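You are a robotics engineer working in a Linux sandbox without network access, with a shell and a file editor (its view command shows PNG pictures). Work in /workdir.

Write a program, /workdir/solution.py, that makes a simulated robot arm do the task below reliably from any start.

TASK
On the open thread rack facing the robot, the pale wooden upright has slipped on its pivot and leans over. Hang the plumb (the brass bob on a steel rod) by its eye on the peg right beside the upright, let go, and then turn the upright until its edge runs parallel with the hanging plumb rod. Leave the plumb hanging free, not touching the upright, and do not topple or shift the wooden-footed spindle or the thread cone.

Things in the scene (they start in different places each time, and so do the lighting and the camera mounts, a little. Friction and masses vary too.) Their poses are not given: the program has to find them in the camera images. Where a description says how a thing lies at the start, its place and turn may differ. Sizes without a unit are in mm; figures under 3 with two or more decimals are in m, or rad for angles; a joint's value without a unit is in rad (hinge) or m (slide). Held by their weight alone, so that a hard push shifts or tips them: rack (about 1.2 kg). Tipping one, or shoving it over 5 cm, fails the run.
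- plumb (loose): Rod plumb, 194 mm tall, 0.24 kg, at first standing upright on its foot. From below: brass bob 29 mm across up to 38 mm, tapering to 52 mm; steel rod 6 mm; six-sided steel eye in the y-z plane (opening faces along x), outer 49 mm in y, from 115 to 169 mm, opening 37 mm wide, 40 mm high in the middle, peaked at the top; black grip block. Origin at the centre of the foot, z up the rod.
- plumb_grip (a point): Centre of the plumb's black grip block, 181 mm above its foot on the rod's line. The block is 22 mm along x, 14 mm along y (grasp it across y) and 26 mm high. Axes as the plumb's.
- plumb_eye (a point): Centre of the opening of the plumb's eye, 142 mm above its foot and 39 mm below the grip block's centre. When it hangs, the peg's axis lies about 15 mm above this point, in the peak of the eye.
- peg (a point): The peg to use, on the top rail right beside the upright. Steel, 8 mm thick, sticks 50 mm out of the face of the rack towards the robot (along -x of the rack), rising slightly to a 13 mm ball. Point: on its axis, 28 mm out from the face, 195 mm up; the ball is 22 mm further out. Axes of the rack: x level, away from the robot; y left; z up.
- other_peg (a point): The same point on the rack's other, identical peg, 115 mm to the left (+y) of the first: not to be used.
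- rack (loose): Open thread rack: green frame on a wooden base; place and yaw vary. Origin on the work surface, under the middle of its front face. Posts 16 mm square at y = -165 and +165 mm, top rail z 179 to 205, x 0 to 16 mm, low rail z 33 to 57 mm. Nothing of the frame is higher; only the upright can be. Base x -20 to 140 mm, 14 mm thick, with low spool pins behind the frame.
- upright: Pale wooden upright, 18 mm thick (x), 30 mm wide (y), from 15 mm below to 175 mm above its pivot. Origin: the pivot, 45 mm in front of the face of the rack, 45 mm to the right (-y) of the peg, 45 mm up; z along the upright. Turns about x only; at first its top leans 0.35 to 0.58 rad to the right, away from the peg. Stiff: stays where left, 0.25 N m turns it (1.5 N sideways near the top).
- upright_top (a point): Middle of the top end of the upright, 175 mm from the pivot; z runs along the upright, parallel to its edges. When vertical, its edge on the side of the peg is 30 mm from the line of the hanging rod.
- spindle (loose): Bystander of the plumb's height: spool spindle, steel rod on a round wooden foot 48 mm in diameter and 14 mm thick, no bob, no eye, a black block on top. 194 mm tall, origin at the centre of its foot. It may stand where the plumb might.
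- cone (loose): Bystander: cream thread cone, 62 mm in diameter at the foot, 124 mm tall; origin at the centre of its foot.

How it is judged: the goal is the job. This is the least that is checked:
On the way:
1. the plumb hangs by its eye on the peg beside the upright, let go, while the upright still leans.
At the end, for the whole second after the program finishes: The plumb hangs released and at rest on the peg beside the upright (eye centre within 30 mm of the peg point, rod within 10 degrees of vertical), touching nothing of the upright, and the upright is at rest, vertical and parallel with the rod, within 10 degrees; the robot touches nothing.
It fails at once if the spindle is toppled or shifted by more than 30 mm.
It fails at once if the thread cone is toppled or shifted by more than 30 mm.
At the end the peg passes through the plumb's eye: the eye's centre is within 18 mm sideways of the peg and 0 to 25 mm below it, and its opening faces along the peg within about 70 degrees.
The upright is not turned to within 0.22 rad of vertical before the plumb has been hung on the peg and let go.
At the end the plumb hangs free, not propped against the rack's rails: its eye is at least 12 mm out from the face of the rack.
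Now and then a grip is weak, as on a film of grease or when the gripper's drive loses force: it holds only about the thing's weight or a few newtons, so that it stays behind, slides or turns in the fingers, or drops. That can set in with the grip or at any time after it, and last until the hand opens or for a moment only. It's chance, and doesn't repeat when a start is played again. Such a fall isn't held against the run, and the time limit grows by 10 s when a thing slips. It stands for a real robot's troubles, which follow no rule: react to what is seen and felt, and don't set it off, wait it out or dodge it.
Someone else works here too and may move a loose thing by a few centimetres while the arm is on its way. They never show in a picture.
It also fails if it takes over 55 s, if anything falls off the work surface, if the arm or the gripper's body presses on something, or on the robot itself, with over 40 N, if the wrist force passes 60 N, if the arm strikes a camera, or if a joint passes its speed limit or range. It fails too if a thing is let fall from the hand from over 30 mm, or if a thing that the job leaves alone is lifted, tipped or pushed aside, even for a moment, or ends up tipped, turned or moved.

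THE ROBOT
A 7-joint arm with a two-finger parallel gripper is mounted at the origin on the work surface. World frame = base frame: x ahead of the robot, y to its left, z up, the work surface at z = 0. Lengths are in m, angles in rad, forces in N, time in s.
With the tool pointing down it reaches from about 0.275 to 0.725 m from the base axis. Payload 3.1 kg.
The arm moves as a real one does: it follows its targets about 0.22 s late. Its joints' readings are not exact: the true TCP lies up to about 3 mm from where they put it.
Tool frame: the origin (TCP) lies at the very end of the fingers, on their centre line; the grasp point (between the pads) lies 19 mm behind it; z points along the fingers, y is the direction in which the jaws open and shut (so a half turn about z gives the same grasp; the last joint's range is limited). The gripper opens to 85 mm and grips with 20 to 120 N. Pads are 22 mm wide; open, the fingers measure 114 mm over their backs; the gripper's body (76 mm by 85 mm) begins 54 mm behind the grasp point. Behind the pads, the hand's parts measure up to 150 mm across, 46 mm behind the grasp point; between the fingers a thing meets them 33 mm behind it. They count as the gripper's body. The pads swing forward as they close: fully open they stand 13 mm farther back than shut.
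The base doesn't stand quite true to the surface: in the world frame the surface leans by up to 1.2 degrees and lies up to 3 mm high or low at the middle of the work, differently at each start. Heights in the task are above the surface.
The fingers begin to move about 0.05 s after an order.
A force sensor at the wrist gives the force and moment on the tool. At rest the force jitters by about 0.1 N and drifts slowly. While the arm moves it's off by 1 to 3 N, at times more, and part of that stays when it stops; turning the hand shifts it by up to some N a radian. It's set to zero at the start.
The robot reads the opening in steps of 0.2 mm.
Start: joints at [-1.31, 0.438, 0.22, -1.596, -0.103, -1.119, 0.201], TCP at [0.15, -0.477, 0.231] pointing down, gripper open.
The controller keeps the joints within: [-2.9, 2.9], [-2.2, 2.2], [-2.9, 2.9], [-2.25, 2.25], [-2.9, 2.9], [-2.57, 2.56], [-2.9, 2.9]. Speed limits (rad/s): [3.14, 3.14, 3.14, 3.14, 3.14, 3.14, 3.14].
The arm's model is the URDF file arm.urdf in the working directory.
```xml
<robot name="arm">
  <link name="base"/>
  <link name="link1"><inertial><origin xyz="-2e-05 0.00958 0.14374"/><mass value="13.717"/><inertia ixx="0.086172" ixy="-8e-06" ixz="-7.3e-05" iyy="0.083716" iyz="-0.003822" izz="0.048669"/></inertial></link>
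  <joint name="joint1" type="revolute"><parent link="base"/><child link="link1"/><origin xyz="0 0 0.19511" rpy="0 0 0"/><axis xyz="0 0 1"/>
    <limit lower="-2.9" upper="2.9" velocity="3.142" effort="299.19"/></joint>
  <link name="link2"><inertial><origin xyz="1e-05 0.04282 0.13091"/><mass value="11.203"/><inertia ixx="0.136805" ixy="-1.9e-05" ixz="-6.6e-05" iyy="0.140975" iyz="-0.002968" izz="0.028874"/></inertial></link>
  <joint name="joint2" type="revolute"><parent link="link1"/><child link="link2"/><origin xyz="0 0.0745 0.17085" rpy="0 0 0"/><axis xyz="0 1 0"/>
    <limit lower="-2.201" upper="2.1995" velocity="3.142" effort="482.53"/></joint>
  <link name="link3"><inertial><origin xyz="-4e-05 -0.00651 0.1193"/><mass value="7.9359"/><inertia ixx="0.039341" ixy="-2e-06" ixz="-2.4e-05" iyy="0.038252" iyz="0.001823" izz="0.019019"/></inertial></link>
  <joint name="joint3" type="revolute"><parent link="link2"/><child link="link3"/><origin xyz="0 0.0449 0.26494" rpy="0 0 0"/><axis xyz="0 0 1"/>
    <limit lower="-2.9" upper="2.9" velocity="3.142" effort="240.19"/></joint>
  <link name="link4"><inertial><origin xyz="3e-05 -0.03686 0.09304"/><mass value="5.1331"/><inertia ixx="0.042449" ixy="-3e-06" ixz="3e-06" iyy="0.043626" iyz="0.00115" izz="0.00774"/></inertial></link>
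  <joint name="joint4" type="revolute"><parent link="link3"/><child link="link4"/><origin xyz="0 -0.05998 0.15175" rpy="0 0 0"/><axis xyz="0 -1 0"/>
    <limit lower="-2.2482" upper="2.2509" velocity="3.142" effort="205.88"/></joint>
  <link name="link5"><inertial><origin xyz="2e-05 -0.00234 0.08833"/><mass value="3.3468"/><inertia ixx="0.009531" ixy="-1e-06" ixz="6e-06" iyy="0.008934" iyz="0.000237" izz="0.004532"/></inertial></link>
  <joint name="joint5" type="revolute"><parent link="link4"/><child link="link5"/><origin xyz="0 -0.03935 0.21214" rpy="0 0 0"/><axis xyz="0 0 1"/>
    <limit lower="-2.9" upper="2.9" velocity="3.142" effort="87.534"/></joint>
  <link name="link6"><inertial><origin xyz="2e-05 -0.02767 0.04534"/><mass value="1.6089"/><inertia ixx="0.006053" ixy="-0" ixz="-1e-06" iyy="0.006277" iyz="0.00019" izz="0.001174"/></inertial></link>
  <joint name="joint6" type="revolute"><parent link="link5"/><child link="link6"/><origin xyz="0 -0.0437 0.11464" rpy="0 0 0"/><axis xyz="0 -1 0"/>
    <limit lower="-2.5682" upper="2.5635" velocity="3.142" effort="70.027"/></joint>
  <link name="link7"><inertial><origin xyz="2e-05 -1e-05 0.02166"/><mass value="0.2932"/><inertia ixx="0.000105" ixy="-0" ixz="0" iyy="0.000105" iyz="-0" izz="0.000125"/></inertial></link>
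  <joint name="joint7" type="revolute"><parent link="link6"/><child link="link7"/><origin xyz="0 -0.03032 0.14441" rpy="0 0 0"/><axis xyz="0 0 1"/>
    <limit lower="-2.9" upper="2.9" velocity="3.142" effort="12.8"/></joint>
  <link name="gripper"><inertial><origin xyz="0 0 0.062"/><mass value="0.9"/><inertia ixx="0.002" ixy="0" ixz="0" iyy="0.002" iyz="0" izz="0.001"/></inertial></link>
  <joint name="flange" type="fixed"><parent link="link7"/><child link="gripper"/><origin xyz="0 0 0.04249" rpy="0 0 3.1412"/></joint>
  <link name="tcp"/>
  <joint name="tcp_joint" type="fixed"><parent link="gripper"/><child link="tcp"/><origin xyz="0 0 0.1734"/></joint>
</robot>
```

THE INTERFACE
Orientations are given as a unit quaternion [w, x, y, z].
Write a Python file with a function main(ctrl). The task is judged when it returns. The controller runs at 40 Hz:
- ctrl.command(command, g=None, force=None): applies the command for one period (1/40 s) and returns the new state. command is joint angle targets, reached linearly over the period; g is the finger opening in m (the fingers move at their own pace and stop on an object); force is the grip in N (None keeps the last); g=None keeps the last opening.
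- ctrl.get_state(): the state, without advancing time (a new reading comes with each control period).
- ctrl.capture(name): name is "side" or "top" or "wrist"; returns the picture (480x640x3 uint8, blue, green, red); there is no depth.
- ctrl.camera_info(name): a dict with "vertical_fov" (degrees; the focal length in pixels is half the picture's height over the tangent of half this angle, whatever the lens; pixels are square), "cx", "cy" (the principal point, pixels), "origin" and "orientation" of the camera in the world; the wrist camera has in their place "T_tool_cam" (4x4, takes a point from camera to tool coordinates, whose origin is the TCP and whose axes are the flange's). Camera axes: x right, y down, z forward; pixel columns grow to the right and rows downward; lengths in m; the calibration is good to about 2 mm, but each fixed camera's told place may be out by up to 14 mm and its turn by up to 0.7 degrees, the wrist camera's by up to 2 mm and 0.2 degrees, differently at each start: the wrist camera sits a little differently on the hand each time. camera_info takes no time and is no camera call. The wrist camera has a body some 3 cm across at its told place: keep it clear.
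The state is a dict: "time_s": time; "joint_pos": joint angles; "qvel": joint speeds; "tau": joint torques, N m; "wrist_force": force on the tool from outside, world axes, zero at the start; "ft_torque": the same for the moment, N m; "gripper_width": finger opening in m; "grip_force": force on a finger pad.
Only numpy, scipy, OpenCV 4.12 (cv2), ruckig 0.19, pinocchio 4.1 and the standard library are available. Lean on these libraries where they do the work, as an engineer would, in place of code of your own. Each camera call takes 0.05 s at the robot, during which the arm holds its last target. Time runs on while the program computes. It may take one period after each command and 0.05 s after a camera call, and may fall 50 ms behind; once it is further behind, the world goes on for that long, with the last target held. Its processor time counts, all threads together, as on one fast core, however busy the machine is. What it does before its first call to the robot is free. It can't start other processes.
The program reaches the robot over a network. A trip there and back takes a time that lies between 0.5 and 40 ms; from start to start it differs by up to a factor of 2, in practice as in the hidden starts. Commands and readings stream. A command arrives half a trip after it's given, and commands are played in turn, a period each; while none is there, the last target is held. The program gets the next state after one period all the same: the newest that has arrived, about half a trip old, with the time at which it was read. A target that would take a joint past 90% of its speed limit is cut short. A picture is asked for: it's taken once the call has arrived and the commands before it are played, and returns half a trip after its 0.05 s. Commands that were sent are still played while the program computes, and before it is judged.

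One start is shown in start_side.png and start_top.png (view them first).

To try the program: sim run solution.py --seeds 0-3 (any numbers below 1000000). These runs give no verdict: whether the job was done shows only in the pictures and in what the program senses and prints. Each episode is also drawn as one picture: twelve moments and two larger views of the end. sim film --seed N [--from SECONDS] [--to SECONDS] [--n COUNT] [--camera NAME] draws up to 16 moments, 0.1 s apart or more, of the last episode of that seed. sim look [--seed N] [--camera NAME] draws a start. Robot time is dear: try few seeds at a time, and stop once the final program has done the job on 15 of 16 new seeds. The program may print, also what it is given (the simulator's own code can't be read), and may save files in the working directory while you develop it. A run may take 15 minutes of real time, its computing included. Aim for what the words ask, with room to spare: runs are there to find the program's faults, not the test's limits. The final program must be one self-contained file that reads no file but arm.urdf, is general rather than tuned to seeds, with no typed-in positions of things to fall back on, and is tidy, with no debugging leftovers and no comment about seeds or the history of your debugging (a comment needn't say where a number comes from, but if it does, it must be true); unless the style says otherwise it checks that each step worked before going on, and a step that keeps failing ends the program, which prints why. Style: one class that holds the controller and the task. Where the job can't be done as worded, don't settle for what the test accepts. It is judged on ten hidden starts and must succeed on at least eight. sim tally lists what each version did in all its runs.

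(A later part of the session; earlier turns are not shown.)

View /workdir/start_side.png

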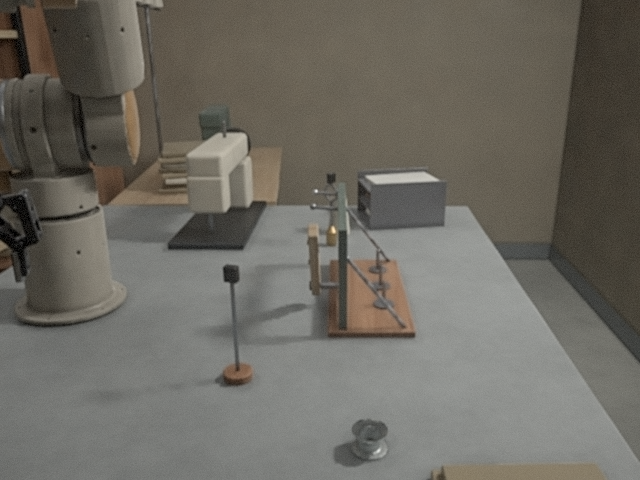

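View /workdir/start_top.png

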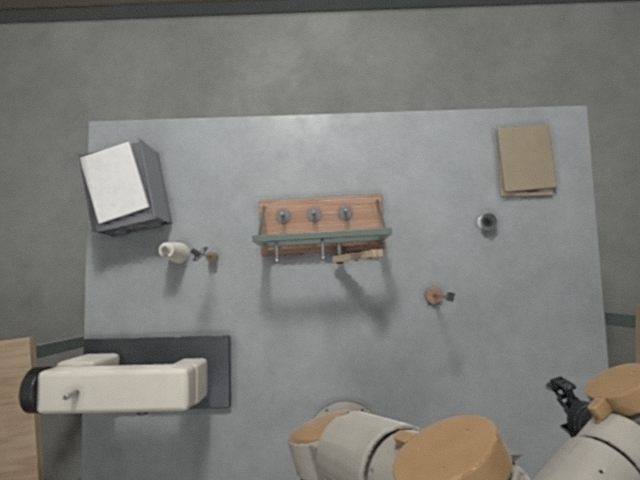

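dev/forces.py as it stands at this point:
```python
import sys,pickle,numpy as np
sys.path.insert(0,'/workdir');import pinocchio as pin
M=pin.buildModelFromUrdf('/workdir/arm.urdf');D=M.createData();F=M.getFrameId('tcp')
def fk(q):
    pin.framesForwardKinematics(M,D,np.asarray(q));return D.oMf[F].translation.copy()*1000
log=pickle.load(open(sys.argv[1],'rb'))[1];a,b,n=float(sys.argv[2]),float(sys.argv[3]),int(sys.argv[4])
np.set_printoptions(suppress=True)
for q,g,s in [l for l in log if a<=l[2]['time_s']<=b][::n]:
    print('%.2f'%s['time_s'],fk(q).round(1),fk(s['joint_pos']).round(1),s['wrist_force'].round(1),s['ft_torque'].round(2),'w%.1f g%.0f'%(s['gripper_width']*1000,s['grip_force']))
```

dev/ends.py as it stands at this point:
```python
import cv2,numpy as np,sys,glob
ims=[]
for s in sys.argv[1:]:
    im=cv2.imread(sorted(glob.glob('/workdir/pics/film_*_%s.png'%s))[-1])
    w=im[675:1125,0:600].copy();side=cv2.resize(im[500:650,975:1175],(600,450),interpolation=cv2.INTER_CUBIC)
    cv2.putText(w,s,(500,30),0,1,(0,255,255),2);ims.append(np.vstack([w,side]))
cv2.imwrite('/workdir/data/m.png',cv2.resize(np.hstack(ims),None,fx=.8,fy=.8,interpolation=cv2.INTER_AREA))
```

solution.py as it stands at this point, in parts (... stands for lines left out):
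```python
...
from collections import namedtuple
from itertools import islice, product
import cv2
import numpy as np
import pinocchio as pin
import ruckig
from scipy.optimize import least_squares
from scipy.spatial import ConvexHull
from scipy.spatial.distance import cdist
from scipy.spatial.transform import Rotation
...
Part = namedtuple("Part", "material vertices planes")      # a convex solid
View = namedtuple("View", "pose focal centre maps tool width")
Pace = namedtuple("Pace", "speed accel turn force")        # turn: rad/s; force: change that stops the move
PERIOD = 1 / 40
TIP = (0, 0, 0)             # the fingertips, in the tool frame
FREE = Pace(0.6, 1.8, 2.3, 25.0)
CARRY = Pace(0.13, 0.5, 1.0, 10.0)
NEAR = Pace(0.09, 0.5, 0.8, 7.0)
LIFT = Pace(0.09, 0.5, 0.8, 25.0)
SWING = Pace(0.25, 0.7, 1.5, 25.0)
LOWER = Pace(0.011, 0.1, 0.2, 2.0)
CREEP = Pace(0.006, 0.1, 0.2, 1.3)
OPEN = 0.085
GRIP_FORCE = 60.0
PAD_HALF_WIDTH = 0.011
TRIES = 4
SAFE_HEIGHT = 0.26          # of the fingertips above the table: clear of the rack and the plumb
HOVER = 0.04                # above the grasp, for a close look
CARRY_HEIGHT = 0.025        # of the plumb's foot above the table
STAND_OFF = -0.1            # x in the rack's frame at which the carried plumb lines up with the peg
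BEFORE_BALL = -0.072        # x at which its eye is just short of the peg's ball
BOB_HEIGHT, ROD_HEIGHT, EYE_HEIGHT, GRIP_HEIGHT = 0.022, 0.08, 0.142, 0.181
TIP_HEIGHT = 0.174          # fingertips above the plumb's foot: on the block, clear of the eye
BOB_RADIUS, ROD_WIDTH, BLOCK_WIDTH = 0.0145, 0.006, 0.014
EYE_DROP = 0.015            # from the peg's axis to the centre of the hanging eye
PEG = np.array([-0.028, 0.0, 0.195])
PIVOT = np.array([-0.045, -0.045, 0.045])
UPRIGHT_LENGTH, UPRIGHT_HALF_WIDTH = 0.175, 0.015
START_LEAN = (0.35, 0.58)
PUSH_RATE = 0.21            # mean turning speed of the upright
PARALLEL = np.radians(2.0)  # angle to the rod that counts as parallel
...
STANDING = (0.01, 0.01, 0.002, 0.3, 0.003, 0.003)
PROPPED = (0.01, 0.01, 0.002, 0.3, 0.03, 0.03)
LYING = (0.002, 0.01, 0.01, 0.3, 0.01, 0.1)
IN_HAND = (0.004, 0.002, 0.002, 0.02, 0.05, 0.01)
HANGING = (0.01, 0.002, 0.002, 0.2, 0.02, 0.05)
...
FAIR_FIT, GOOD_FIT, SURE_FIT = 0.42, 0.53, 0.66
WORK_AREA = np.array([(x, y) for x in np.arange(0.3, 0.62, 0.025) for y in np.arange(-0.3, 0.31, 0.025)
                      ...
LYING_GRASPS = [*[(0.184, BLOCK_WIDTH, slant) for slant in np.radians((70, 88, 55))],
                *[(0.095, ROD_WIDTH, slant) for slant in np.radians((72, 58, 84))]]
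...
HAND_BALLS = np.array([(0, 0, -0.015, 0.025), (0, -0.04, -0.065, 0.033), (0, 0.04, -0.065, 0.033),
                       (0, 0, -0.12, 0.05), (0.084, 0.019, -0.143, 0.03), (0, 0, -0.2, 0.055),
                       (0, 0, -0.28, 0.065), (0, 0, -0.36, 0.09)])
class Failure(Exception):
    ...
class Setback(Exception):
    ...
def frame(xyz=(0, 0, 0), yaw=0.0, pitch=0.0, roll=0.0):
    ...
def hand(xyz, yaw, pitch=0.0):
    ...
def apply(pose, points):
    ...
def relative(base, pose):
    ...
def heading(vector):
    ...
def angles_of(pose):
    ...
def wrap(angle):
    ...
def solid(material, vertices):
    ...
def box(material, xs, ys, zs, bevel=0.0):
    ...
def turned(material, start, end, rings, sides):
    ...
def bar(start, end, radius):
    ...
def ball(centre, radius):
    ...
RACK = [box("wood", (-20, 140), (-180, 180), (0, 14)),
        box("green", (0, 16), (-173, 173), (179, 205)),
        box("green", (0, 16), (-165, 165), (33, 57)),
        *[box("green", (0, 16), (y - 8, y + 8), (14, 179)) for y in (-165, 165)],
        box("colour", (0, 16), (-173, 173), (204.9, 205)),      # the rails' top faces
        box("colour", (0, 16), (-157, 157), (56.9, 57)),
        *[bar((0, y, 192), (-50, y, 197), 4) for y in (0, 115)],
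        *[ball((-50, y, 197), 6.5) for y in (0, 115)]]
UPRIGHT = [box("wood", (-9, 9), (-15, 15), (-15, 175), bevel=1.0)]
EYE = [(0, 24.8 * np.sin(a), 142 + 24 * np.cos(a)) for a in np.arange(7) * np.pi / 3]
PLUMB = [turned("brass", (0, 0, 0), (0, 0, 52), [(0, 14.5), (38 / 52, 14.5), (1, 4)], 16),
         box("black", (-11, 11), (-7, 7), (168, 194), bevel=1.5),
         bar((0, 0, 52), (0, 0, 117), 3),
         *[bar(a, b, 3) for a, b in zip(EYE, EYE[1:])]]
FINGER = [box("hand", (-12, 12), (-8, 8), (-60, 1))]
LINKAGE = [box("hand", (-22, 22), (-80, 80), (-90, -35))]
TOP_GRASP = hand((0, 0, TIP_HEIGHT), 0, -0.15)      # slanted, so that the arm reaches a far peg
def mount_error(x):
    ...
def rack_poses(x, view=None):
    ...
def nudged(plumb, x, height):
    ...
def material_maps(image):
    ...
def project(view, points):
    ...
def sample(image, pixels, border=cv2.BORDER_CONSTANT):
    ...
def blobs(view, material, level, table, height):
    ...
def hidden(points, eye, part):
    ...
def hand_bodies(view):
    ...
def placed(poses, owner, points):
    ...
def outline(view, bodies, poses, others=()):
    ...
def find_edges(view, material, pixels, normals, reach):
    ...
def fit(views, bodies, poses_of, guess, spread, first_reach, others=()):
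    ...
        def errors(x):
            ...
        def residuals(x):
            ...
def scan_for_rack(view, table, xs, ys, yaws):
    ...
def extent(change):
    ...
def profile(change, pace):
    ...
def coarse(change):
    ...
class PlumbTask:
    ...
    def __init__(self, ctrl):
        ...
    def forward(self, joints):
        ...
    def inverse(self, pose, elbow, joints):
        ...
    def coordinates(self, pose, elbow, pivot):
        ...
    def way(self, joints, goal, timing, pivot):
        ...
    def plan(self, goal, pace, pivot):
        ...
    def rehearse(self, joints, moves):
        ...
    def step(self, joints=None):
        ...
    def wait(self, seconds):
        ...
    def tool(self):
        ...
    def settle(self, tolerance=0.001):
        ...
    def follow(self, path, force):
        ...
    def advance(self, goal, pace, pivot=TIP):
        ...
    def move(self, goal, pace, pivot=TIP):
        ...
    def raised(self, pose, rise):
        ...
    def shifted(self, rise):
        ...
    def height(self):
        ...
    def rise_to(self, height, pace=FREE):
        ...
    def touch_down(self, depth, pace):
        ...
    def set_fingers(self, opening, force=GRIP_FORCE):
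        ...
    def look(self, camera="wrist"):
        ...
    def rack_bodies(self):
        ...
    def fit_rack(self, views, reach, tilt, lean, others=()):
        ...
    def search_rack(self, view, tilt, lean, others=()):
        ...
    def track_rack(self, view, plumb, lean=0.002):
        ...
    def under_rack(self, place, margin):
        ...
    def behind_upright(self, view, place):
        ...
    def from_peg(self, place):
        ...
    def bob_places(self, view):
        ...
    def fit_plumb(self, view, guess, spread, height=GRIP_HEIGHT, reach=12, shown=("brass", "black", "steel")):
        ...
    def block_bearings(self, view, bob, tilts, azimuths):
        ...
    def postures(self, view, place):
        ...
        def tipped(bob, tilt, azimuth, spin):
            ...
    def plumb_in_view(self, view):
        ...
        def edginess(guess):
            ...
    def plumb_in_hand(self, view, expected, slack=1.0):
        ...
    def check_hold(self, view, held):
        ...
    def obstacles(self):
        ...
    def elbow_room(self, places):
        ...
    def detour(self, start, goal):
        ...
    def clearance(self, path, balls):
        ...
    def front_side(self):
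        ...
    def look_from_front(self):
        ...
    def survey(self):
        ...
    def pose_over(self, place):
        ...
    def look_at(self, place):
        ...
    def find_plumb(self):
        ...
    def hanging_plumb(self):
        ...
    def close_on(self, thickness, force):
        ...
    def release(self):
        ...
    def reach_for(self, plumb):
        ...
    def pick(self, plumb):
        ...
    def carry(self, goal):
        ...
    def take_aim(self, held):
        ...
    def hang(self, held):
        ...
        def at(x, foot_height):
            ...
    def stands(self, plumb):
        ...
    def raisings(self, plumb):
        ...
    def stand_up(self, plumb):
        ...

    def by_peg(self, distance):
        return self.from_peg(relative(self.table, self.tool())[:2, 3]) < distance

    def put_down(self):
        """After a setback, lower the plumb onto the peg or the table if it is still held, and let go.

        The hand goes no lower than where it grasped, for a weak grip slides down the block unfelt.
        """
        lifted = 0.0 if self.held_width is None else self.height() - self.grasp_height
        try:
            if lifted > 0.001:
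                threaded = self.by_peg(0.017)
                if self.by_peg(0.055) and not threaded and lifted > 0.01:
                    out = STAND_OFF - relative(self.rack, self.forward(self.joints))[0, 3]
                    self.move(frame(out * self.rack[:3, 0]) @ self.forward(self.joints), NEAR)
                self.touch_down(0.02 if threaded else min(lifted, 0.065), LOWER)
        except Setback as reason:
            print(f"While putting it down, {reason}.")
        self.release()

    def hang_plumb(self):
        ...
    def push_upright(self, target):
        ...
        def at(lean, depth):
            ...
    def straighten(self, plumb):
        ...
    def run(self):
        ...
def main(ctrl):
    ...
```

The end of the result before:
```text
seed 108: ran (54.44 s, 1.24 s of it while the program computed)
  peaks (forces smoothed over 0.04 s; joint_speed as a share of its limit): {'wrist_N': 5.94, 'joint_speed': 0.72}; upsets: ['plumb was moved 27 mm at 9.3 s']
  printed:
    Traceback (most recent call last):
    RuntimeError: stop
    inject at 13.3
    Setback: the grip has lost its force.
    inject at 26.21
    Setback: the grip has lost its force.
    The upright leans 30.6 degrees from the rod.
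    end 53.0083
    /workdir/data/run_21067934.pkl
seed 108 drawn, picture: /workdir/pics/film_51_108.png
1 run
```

```bash
cd /workdir && python3 dev/forces.py data/run_21067934.pkl 12.8 16 5; echo; python3 dev/forces.py data/run_21067934.pkl 26 31.5 6
```

```text
12.80 [ 391.2 -191.9  167.3] [ 391.1 -192.3  167.4] [-0.8 -1.8  0.1] [-0.18  0.07 -0.01] w23.7 g0
12.93 [ 391.2 -191.9  167.3] [ 391.1 -192.4  167.5] [-2.2 -2.2 13.4] [ 0.03 -0.22 -0.03] w12.8 g62
13.12 [ 391.2 -191.9  167.7] [ 391.3 -192.5  167.5] [-0.6 -2.7  3.3] [-0.21 -0.05 -0.03] w12.8 g60
13.25 [ 391.1 -192.   172.7] [ 391.3 -192.5  167.5] [-0.7 -2.8  3.3] [-0.22 -0.03 -0.03] w12.8 g60
13.38 [ 391.  -192.1  176.6] [ 391.3 -192.4  167.5] [-0.1 -3.2  2.3] [-0.36 -0.15 -0.05] w12.8 g60
13.50 [ 391.  -192.1  176.6] [ 387.7 -189.5  169.2] [-2.2 -2.4 -2.4] [-0.18  0.28  0.01] w12.8 g59
13.62 [ 391.  -192.1  176.6] [ 390.6 -190.6  173.7] [-0.4 -1.5 -1.4] [-0.25  0.04 -0.02] w12.8 g59
13.75 [ 391.  -192.1  176.6] [ 391.  -190.8  175.3] [-0.8 -1.8 -2.5] [-0.21  0.08 -0.01] w12.8 g59
13.88 [ 391.  -192.1  176.6] [ 390.9 -191.3  175.9] [-1.1 -1.7 -2.3] [-0.24  0.1  -0.02] w12.8 g59
14.00 [ 391.  -192.1  176.6] [ 391.1 -191.6  176.2] [-1.  -2.  -2.1] [-0.25  0.09 -0.01] w12.8 g59
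14.12 [ 391.  -192.1  176.6] [ 391.1 -191.7  176.4] [-1.  -2.1 -2.2] [-0.24  0.09 -0.02] w12.8 g59
14.25 [ 391.  -192.1  175.9] [ 391.2 -191.8  176.5] [-1.  -2.3 -2.1] [-0.24  0.09 -0.02] w12.8 g59
14.38 [ 391.1 -192.1  174.5] [ 391.2 -191.8  176.5] [-0.9 -2.2 -2.1] [-0.25  0.1  -0.02] w12.8 g59
14.50 [ 391.1 -192.1  173.2] [ 391.2 -191.8  176.5] [-1.1 -2.3 -2.1] [-0.24  0.09 -0.02] w12.8 g59
14.62 [ 391.1 -192.   171.8] [ 391.6 -192.1  176.4] [-1.5 -2.2 -2. ] [-0.22  0.14 -0.01] w12.8 g59
14.75 [ 391.1 -192.   170.5] [ 393.3 -193.2  176.2] [-0.7 -2.3 -1.9] [-0.25  0.08 -0.03] w12.8 g59
14.88 [ 391.2 -192.   169.2] [ 392.3 -192.9  173.4] [-1.  -1.4 -2.3] [-0.24  0.11 -0.01] w12.8 g59
15.00 [ 391.2 -192.   167.8] [ 391.4 -192.6  171. ] [-0.8 -1.8 -2.4] [-0.23  0.1  -0.01] w12.8 g59
15.12 [ 391.2 -192.   167.3] [ 391.1 -192.8  169.4] [-1.1 -1.8 -1.8] [-0.23  0.09 -0.02] w12.8 g59
15.25 [ 391.2 -192.   167.3] [ 391.  -192.4  168.1] [-1.2 -1.8 -2.2] [-0.21  0.09 -0.01] w12.8 g59
15.38 [ 391.2 -192.   167.3] [ 391.1 -192.3  167.6] [-0.8 -2.1 -2. ] [-0.24  0.09 -0.02] w12.8 g59
15.50 [ 391.2 -192.   167.3] [ 391.1 -192.3  167.6] [-0.8 -2.  -1. ] [-0.2   0.12 -0.01] w12.8 g59
15.62 [ 391.2 -192.   167.3] [ 391.1 -192.3  167.5] [-1.1 -2.   0.3] [-0.18  0.16 -0.  ] w12.8 g59
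15.75 [ 391.2 -192.   167.3] [ 391.2 -192.2  167.5] [-1.1 -2.   0.1] [-0.17  0.08 -0.01] w15.0 g0
15.88 [ 391.2 -192.   167.3] [ 391.2 -192.2  167.4] [-0.9 -1.8  0. ] [-0.17  0.08 -0.01] w17.2 g0
16.00 [ 391.2 -192.   167.3] [ 391.2 -192.2  167.4] [-0.9 -1.8  0. ] [-0.18  0.08 -0.01] w31.1 g0

26.01 [530.3 -22.5 197.3] [509.3 -49.1 199.9] [-1.5 -0.6 -2.8] [-0.07  0.24 -0.01] w12.8 g59
26.16 [541.3  -9.1 197.7] [522.  -34.3 200.3] [-2.5 -0.4 -2.1] [-0.06  0.26 -0.01] w12.8 g59
26.31 [543.8  -6.1 197.8] [535.9 -19.8 200.9] [ 0.8 -1.4 -1.6] [0.01 0.14 0.  ] w12.8 g59
26.46 [543.8  -6.1 197.8] [542.3 -11.1 200.9] [-1.3 -1.2 -2.2] [0.03 0.22 0.  ] w12.8 g59
26.61 [543.8  -6.1 197.8] [543.7  -8.9 200.2] [-1.  -0.8 -2.4] [-0.    0.24 -0.01] w12.8 g59
26.76 [543.8  -6.1 197.8] [543.7  -7.4 198.7] [-0.9 -0.7 -1.8] [-0.01  0.25  0.  ] w12.8 g59
26.91 [543.8  -6.1 197.8] [543.8  -6.6 198.1] [-1.2 -0.6 -1.9] [-0.    0.25 -0.01] w12.8 g59
27.06 [543.8  -6.1 197.7] [543.8  -6.2 197.9] [-1.5 -0.7 -1.9] [-0.01  0.25 -0.  ] w12.8 g59
27.21 [543.8  -6.1 196.5] [543.8  -6.  197.8] [-1.2 -0.6 -1.9] [-0.01  0.24 -0.  ] w12.8 g59
27.36 [543.8  -6.1 194.9] [543.6  -6.  197.3] [-1.3 -0.8 -1.9] [-0.    0.25  0.  ] w12.8 g59
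27.51 [543.8  -6.1 193.2] [543.5  -6.  196.2] [-1.4 -0.8 -2.4] [-0.01  0.33 -0.01] w12.8 g59
27.66 [543.9  -6.1 191.6] [545.3  -5.8 195.3] [-0.9 -0.4 -1.7] [-0.01  0.18 -0.  ] w12.8 g59
27.81 [543.9  -6.  189.9] [544.2  -5.8 192.8] [-1.1 -1.  -2. ] [-0.02  0.26 -0.  ] w12.8 g59
27.96 [543.9  -6.  188.3] [544.1  -5.8 191. ] [-1.  -0.9 -2. ] [-0.01  0.25  0.  ] w12.8 g59
28.11 [543.9  -6.  186.7] [544.   -5.8 189.3] [-0.6 -1.2 -2.4] [-0.02  0.24 -0.  ] w12.8 g59
28.26 [544.  -6. 185.] [544.   -5.8 187.6] [-1.1 -1.2 -2.4] [-0.02  0.24 -0.  ] w12.8 g59
28.41 [544.   -6.  183.4] [544.   -5.9 185.9] [-1.3 -1.2 -2.2] [-0.02  0.25 -0.01] w12.8 g59
28.56 [544.   -6.  181.8] [544.   -5.9 184.3] [-0.9 -0.5 -1.9] [-0.01  0.25 -0.  ] w12.8 g59
28.71 [544.   -5.9 180.1] [544.1  -5.9 182.7] [-1.3 -0.4 -2.1] [-0.02  0.24  0.  ] w12.8 g59
28.86 [544.1  -5.9 178.5] [544.1  -5.8 181. ] [-1.  -0.6 -2.2] [-0.01  0.24 -0.  ] w12.8 g59
29.01 [544.1  -5.9 176.9] [544.1  -5.8 179.4] [-0.4 -0.7 -2.5] [-0.02  0.24 -0.  ] w12.8 g59
29.16 [544.1  -5.9 175.2] [544.1  -5.7 177.7] [-0.9 -0.4 -2.1] [-0.01  0.24 -0.  ] w12.8 g59
29.31 [544.1  -5.9 173.6] [544.1  -5.7 176.1] [-1.2 -1.4 -2.5] [-0.02  0.24 -0.  ] w12.8 g59
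29.46 [544.1  -5.8 172.2] [544.2  -5.7 174.5] [-1.  -1.  -2.2] [-0.02  0.23  0.  ] w12.8 g59
29.61 [544.2  -5.8 172. ] [544.1  -5.6 172.9] [-0.7 -0.9 -2. ] [-0.02  0.24 -0.  ] w12.8 g59
29.76 [544.2  -5.8 172. ] [544.2  -5.6 172.2] [-0.6 -0.5 -2.1] [-0.01  0.24 -0.  ] w12.8 g59
29.91 [544.2  -5.8 172. ] [544.2  -6.  172.2] [-0.7 -0.6 -2.1] [-0.02  0.24 -0.  ] w12.8 g59
30.06 [544.2  -5.8 172. ] [544.2  -5.9 172.1] [-0.8 -0.5 -1.9] [-0.01  0.24 -0.  ] w12.8 g59
30.21 [544.2  -5.8 172. ] [544.4  -6.  172.3] [-1.  -0.6 -0.1] [-0.01  0.19 -0.  ] w16.0 g0
30.36 [544.2  -5.8 172. ] [544.4  -6.  172.3] [-0.8 -0.4 -0.1] [-0.01  0.17 -0.  ] w23.7 g0
30.51 [544.2  -5.8 172. ] [544.4  -6.  172.2] [-0.9 -0.6  0.1] [-0.01  0.18 -0.  ] w36.0 g0
30.66 [544.   -5.9 173.1] [544.4  -6.  172.2] [-1.2 -0.5  0.1] [-0.01  0.19  0.  ] w36.0 g0
30.81 [542.   -6.  185.8] [544.4  -6.  172.2] [-1.  -0.8  0. ] [-0.01  0.19 -0.01] w36.0 g0
30.96 [538.5  -6.1 207.6] [539.1  -6.4 174. ] [-1.3 -0.5 -2.5] [-0.01  0.25  0.  ] w36.0 g0
31.11 [536.5  -6.2 220.3] [538.8  -6.7 194.6] [-0.3 -0.3 -1.1] [-0.01  0.16 -0.  ] w36.0 g0
31.26 [536.3  -6.3 221.7] [538.4  -6.4 213.6] [-1.2 -0.1  1.2] [ 0.    0.18 -0.  ] w36.0 g0
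31.41 [536.   -6.4 237.8] [536.6  -6.5 219.5] [-0.9 -0.6 -0.6] [0.   0.18 0.  ] w36.0 g0
```

```bash
cd /workdir && python3 - <<'EOF'
s = open('solution.py').read()
a="min(lifted, 0.065)";assert s.count(a)==1
s=s.replace(a,"min(lifted + 0.001, 0.065)")
a="The hand goes no lower than where it grasped, for a weak grip slides down the block unfelt.";assert a in s
s=s.replace(a,"The hand stops at about the height of its grasp, for a weak grip slides down the block unfelt.")
open('solution.py','w').write(s)
EOF
awk 'length>118 {print FNR": "length}' solution.py; grep -niE "seed|debug|todo|environ|pickle" solution.py; python3 - <<'EOF'
import ast,re
s=open('/workdir/solution.py').read();t=ast.parse(s)
names=[n.name for n in ast.walk(t) if isinstance(n,(ast.FunctionDef,ast.ClassDef))]+re.findall(r'\b[A-Z][A-Z_]{2,}\b',s)+['islice','product','cdist','Rotation']
print('unused:',{n for n in names if len(re.findall(r'\b'+n+r'\b',s))<2})
EOF
sed -n '/def __init__/,/the arm/p' solution.py; md5sum solution.py; sim run solution.py --seeds 200-203 2>&1 | grep -v drawn; python3 dev/ends.py 200 201 202 203
```

View /workdir/data/m.png

```text
unused: {'BORDER_CONSTANT', 'INTER_LINEAR', 'main', 'LOCAL_WORLD_ALIGNED', 'BORDER_REPLICATE', '__init__', 'CC_STAT_AREA'}
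    def __init__(self, ctrl):
        self.ctrl = ctrl
        self.model = pin.buildModelFromUrdf("arm.urdf")
        self.data = self.model.createData()
        self.tcp = self.model.getFrameId("tcp")
        self.state = ctrl.get_state()
        self.joints = np.array(self.state["joint_pos"])    # the last target
        self.forces = [np.array(self.state["wrist_force"])]
        self.opening, self.grip = OPEN, GRIP_FORCE
        self.held_width = None      # finger opening on the plumb, while it is held
        self.firm = False           # whether that grip has kept its force
        self.grasp_height = None    # of the fingertips above the table, when they closed on it
        self.mount = np.eye(4)      # correction to the wrist camera's told pose
        self.table = np.eye(4)      # the work surface, with the world's x and y
        self.rack, self.lean = None, np.mean(START_LEAN)
        self.places = []            # where on the table the plumb may be
        self.bystanders = []

    # ---- the arm
0965a85d18874b1333846ee89188d992  solution.py
seed 200: ran (33.22 s, 0.85 s of it while the program computed)
  peaks (forces smoothed over 0.04 s; joint_speed as a share of its limit): {'wrist_N': 6.87, 'joint_speed': 0.72}
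  printed:
    The upright leans 30.7 degrees from the rod.
    The upright leans 0.7 degrees from the rod.
    Done: the plumb hangs on the peg and the upright is parallel with it.
seed 201: ran (34.62 s, 1.04 s of it while the program computed)
  peaks (forces smoothed over 0.04 s; joint_speed as a share of its limit): {'wrist_N': 4.3, 'joint_speed': 0.73}
  printed:
    The upright leans 26.4 degrees from the rod.
    The upright leans -0.7 degrees from the rod.
    Done: the plumb hangs on the peg and the upright is parallel with it.
seed 202: ran (33.89 s, 0.83 s of it while the program computed)
  peaks (forces smoothed over 0.04 s; joint_speed as a share of its limit): {'wrist_N': 4.48, 'joint_speed': 0.69}
  printed:
    The upright leans 28.7 degrees from the rod.
    The upright leans -0.0 degrees from the rod.
    Done: the plumb hangs on the peg and the upright is parallel with it.
seed 203: ran (36.14 s, 1.05 s of it while the program computed)
  peaks (forces smoothed over 0.04 s; joint_speed as a share of its limit): {'wrist_N': 5.35, 'joint_speed': 0.73}; upsets: ['plumb was moved 23 mm at 11.1 s']
  printed:
    The upright leans 30.2 degrees from the rod.
    The upright leans 0.7 degrees from the rod.
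    Done: the plumb hangs on the peg and the upright is parallel with it.
4 run
```

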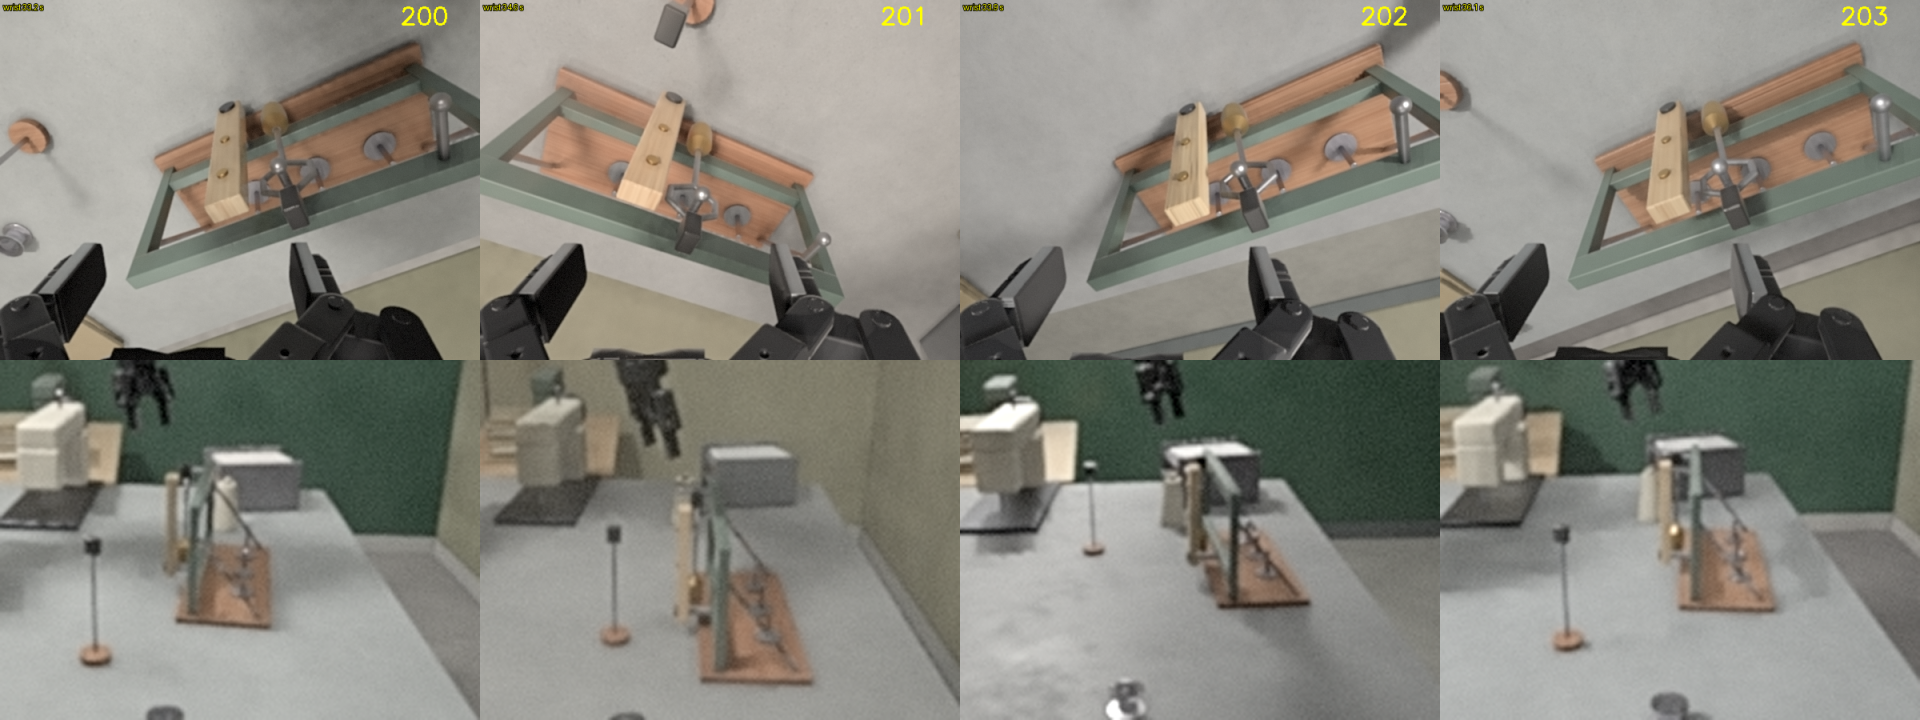

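```bash
cd /workdir && sim run solution.py --seeds 204-207 2>&1 | grep -v drawn; python3 dev/ends.py 204 205 206 207
```

View /workdir/data/m.png

```text
seed 204: ran (33.89 s, 1.16 s of it while the program computed)
  peaks (forces smoothed over 0.04 s; joint_speed as a share of its limit): {'wrist_N': 4.1, 'joint_speed': 0.73}
  printed:
    The upright leans 23.6 degrees from the rod.
    The upright leans 0.5 degrees from the rod.
    Done: the plumb hangs on the peg and the upright is parallel with it.
seed 205: ran (34.28 s, 1.02 s of it while the program computed)
  peaks (forces smoothed over 0.04 s; joint_speed as a share of its limit): {'wrist_N': 5.45, 'joint_speed': 0.74}; upsets: ['plumb was moved 21 mm at 9.4 s']
  printed:
    Setback: the grip has lost its force.
    The upright leans 31.7 degrees from the rod.
    The upright leans 0.7 degrees from the rod.
    Done: the plumb hangs on the peg and the upright is parallel with it.
seed 206: ran (34.5 s, 0.87 s of it while the program computed)
  peaks (forces smoothed over 0.04 s; joint_speed as a share of its limit): {'wrist_N': 5.32, 'joint_speed': 0.67}; upsets: ['plumb was moved 22 mm at 10.2 s']
  printed:
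    The upright leans 22.8 degrees from the rod.
    The upright leans 0.7 degrees from the rod.
    Done: the plumb hangs on the peg and the upright is parallel with it.
seed 207: ran (35.47 s, 1.26 s of it while the program computed)
  peaks (forces smoothed over 0.04 s; joint_speed as a share of its limit): {'wrist_N': 4.51, 'joint_speed': 0.72}; upsets: ['plumb was moved 16 mm at 8.2 s']
  printed:
    The upright leans 27.2 degrees from the rod.
    The upright leans -0.4 degrees from the rod.
    Done: the plumb hangs on the peg and the upright is parallel with it.
4 run
```

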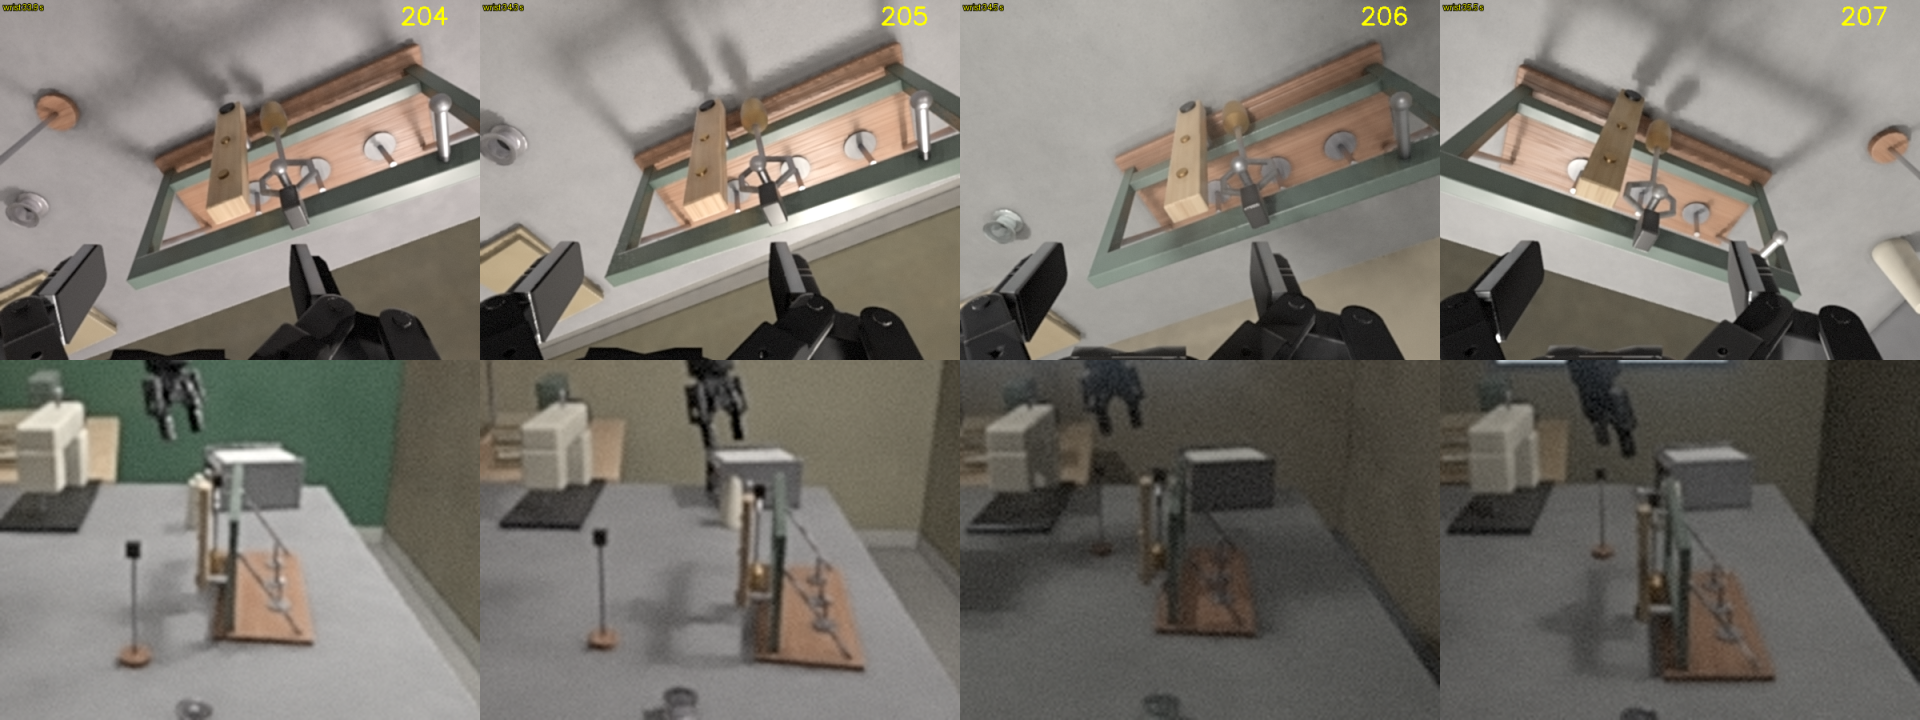

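```bash
cd /workdir && sim film --seed 205 --from 17.5 --to 25 --n 16 --camera wrist | tee /tmp/f; cp $(awk '{print $2}' /tmp/f) data/m2.png; sim run solution.py --seeds 208-211 2>&1 | grep -v drawn; python3 dev/ends.py 208 209 210 211
```

View /workdir/data/m.png

View /workdir/data/m2.png

```text
picture: /workdir/pics/part_6_205.png
seed 208: ran (34.68 s, 0.86 s of it while the program computed)
  peaks (forces smoothed over 0.04 s; joint_speed as a share of its limit): {'wrist_N': 5.16, 'joint_speed': 0.67}
  printed:
    The upright leans 29.2 degrees from the rod.
    The upright leans 0.8 degrees from the rod.
    Done: the plumb hangs on the peg and the upright is parallel with it.
seed 209: ran (34.57 s, 0.86 s of it while the program computed)
  peaks (forces smoothed over 0.04 s; joint_speed as a share of its limit): {'wrist_N': 4.56, 'joint_speed': 0.68}
  printed:
    The upright leans 27.0 degrees from the rod.
    The upright leans -0.0 degrees from the rod.
    Done: the plumb hangs on the peg and the upright is parallel with it.
seed 210: ran (35.06 s, 0.9 s of it while the program computed)
  peaks (forces smoothed over 0.04 s; joint_speed as a share of its limit): {'wrist_N': 4.79, 'joint_speed': 0.68}; upsets: ['plumb was moved 23 mm at 10.2 s']
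  printed:
    The upright leans 21.2 degrees from the rod.
    The upright leans 1.7 degrees from the rod.
    Done: the plumb hangs on the peg and the upright is parallel with it.
seed 211: ran (35.98 s, 0.89 s of it while the program computed)
  peaks (forces smoothed over 0.04 s; joint_speed as a share of its limit): {'wrist_N': 4.14, 'joint_speed': 0.73}; upsets: ['plumb was moved 22 mm at 10.8 s']
  printed:
    The upright leans 32.9 degrees from the rod.
    The upright leans 0.9 degrees from the rod.
    Done: the plumb hangs on the peg and the upright is parallel with it.
4 run
```

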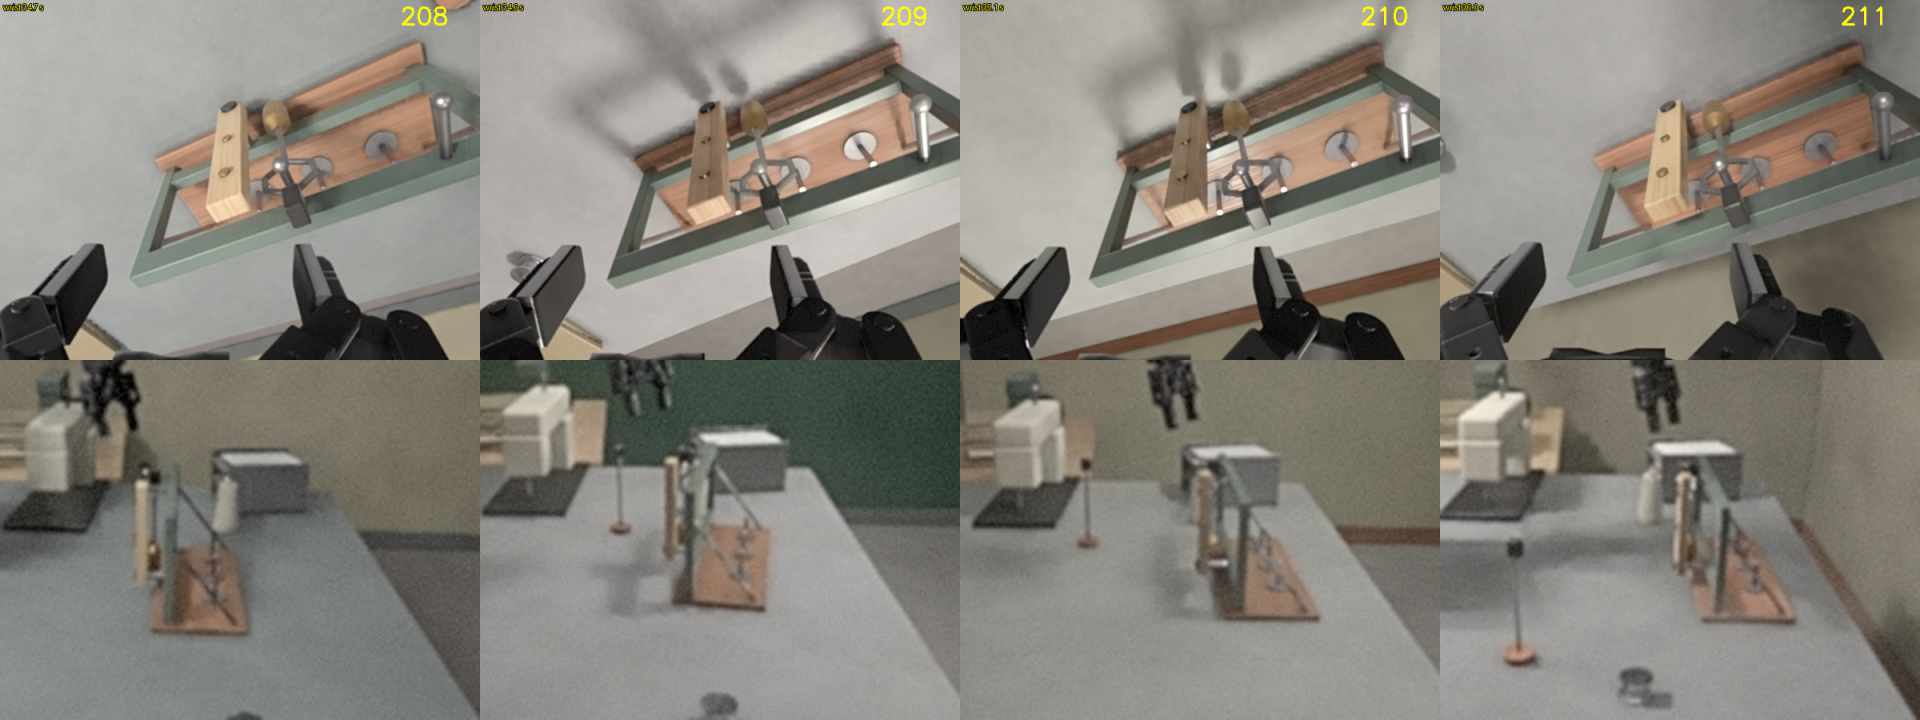

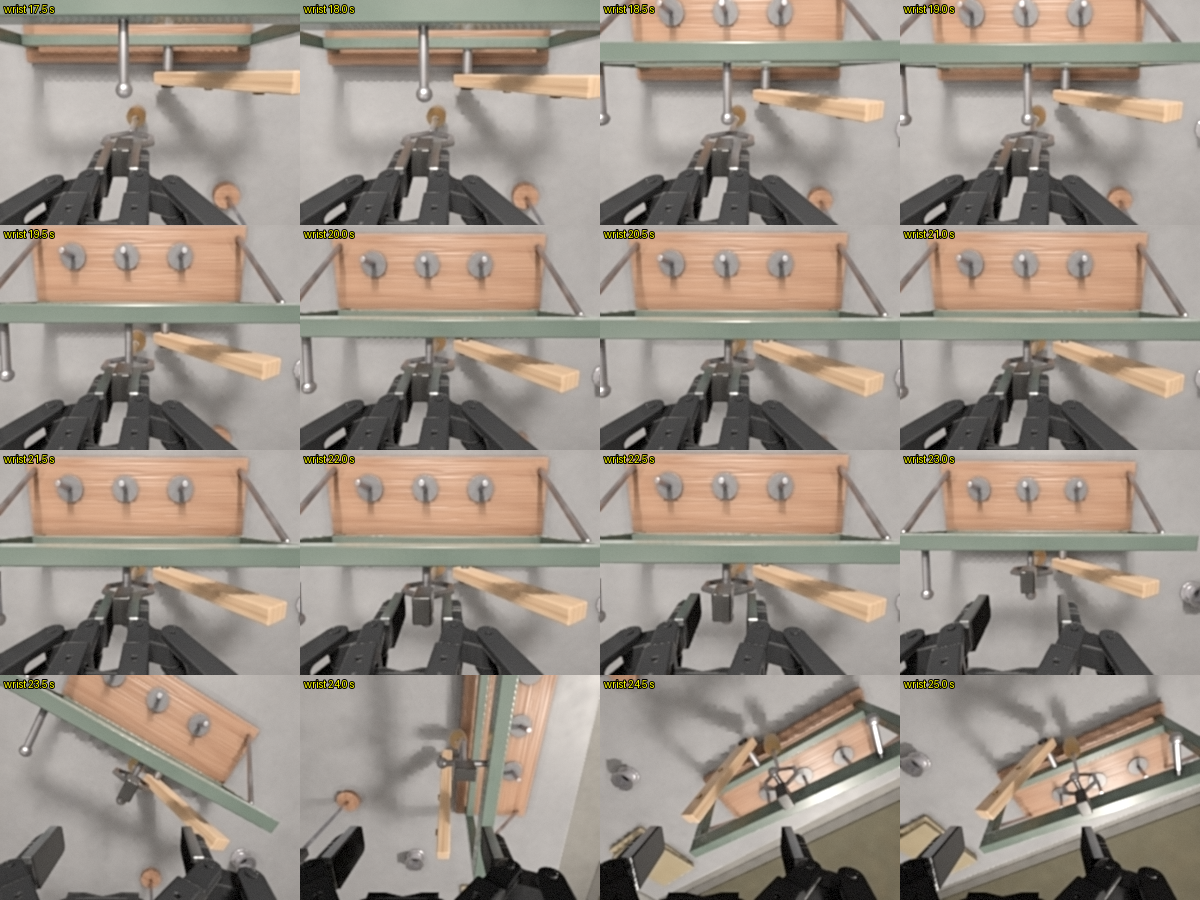

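```bash
cd /workdir && sim run solution.py --seeds 212-215 2>&1 | grep -v drawn; python3 dev/ends.py 212 213 214 215; md5sum solution.py; wc -l solution.py; sim tally | tail -9
```

View /workdir/data/m.png

```text
seed 212: ran (33.06 s, 0.82 s of it while the program computed)
  peaks (forces smoothed over 0.04 s; joint_speed as a share of its limit): {'wrist_N': 5.28, 'joint_speed': 0.71}
  printed:
    The upright leans 32.6 degrees from the rod.
    The upright leans -0.1 degrees from the rod.
    Done: the plumb hangs on the peg and the upright is parallel with it.
seed 213: ran (33.58 s, 0.84 s of it while the program computed)
  peaks (forces smoothed over 0.04 s; joint_speed as a share of its limit): {'wrist_N': 5.7, 'joint_speed': 0.73}
  printed:
    The upright leans 31.7 degrees from the rod.
    The upright leans 0.6 degrees from the rod.
    Done: the plumb hangs on the peg and the upright is parallel with it.
seed 214: ran (33.75 s, 0.94 s of it while the program computed)
  peaks (forces smoothed over 0.04 s; joint_speed as a share of its limit): {'wrist_N': 4.53, 'joint_speed': 0.73}; upsets: ['plumb was moved 24 mm at 8.5 s']
  printed:
    The upright leans 27.5 degrees from the rod.
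    The upright leans -0.7 degrees from the rod.
    Done: the plumb hangs on the peg and the upright is parallel with it.
seed 215: ran (33.52 s, 0.98 s of it while the program computed)
  peaks (forces smoothed over 0.04 s; joint_speed as a share of its limit): {'wrist_N': 4.62, 'joint_speed': 0.66}; upsets: ['plumb was moved 25 mm at 8.5 s']
  printed:
    The upright leans 29.2 degrees from the rod.
    The upright leans -0.7 degrees from the rod.
    Done: the plumb hangs on the peg and the upright is parallel with it.
4 run
0965a85d18874b1333846ee89188d992  solution.py
1051 solution.py
version 9, dev/run.py: 1 runs, on seeds 15; peak wrist force 4 N, highest fall 7 mm, largest shift of a thing to be left alone 0 mm
version 10, dev/run.py: 8 runs, on seeds 20-27; peak wrist force 6 N, highest fall 3 mm, largest shift of a thing to be left alone 0 mm
version 11, dev/run.py: 1 runs, on seeds 28; peak wrist force 19 N, highest fall 0 mm, largest shift of a thing to be left alone 0 mm
version 12, dev/run.py: 1 runs, on seeds 28; peak wrist force 22 N, highest fall 0 mm, largest shift of a thing to be left alone 0 mm
version 13, dev/run.py: 2 runs, on seeds 28-29; peak wrist force 31 N, highest fall 30 mm, largest shift of a thing to be left alone 0 mm
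version 14, dev/run.py: 2 runs, on seeds 28-29; peak wrist force 5 N, highest fall 32 mm, largest shift of a thing to be left alone 0 mm
version 15, solution.py: 12 runs, on seeds 100-111; peak wrist force 46 N, highest fall 0 mm, largest shift of a thing to be left alone 0 mm
version 16, dev/run.py: 1 runs, on seeds 108; peak wrist force 6 N, highest fall 0 mm, largest shift of a thing to be left alone 0 mm
version 17, solution.py as it stands: 16 runs, on seeds 200-215; peak wrist force 7 N, highest fall 0 mm, largest shift of a thing to be left alone 0 mm
```

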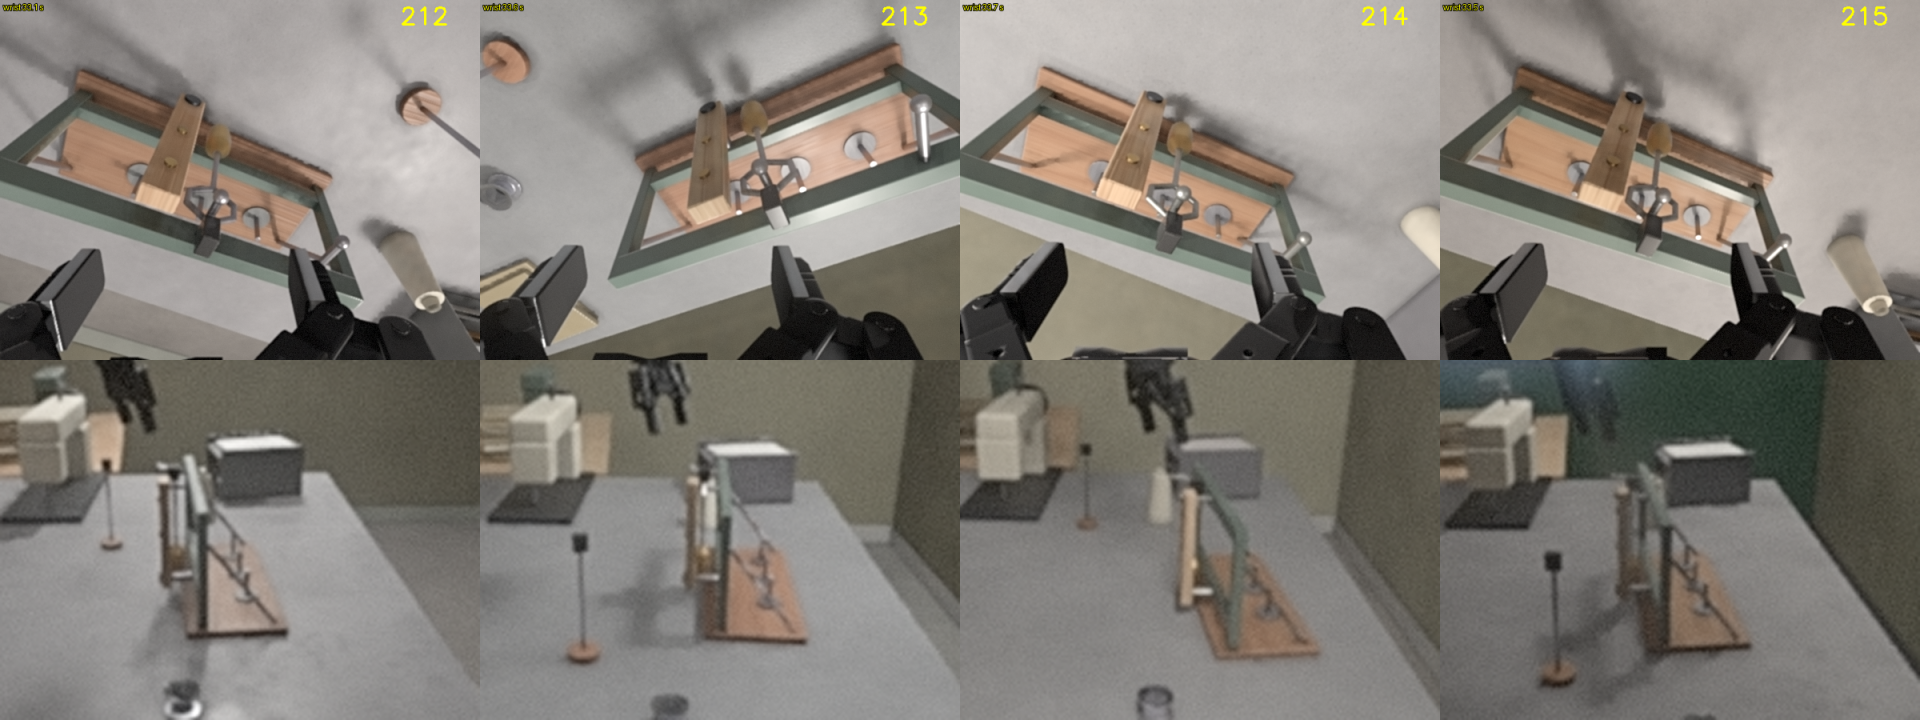

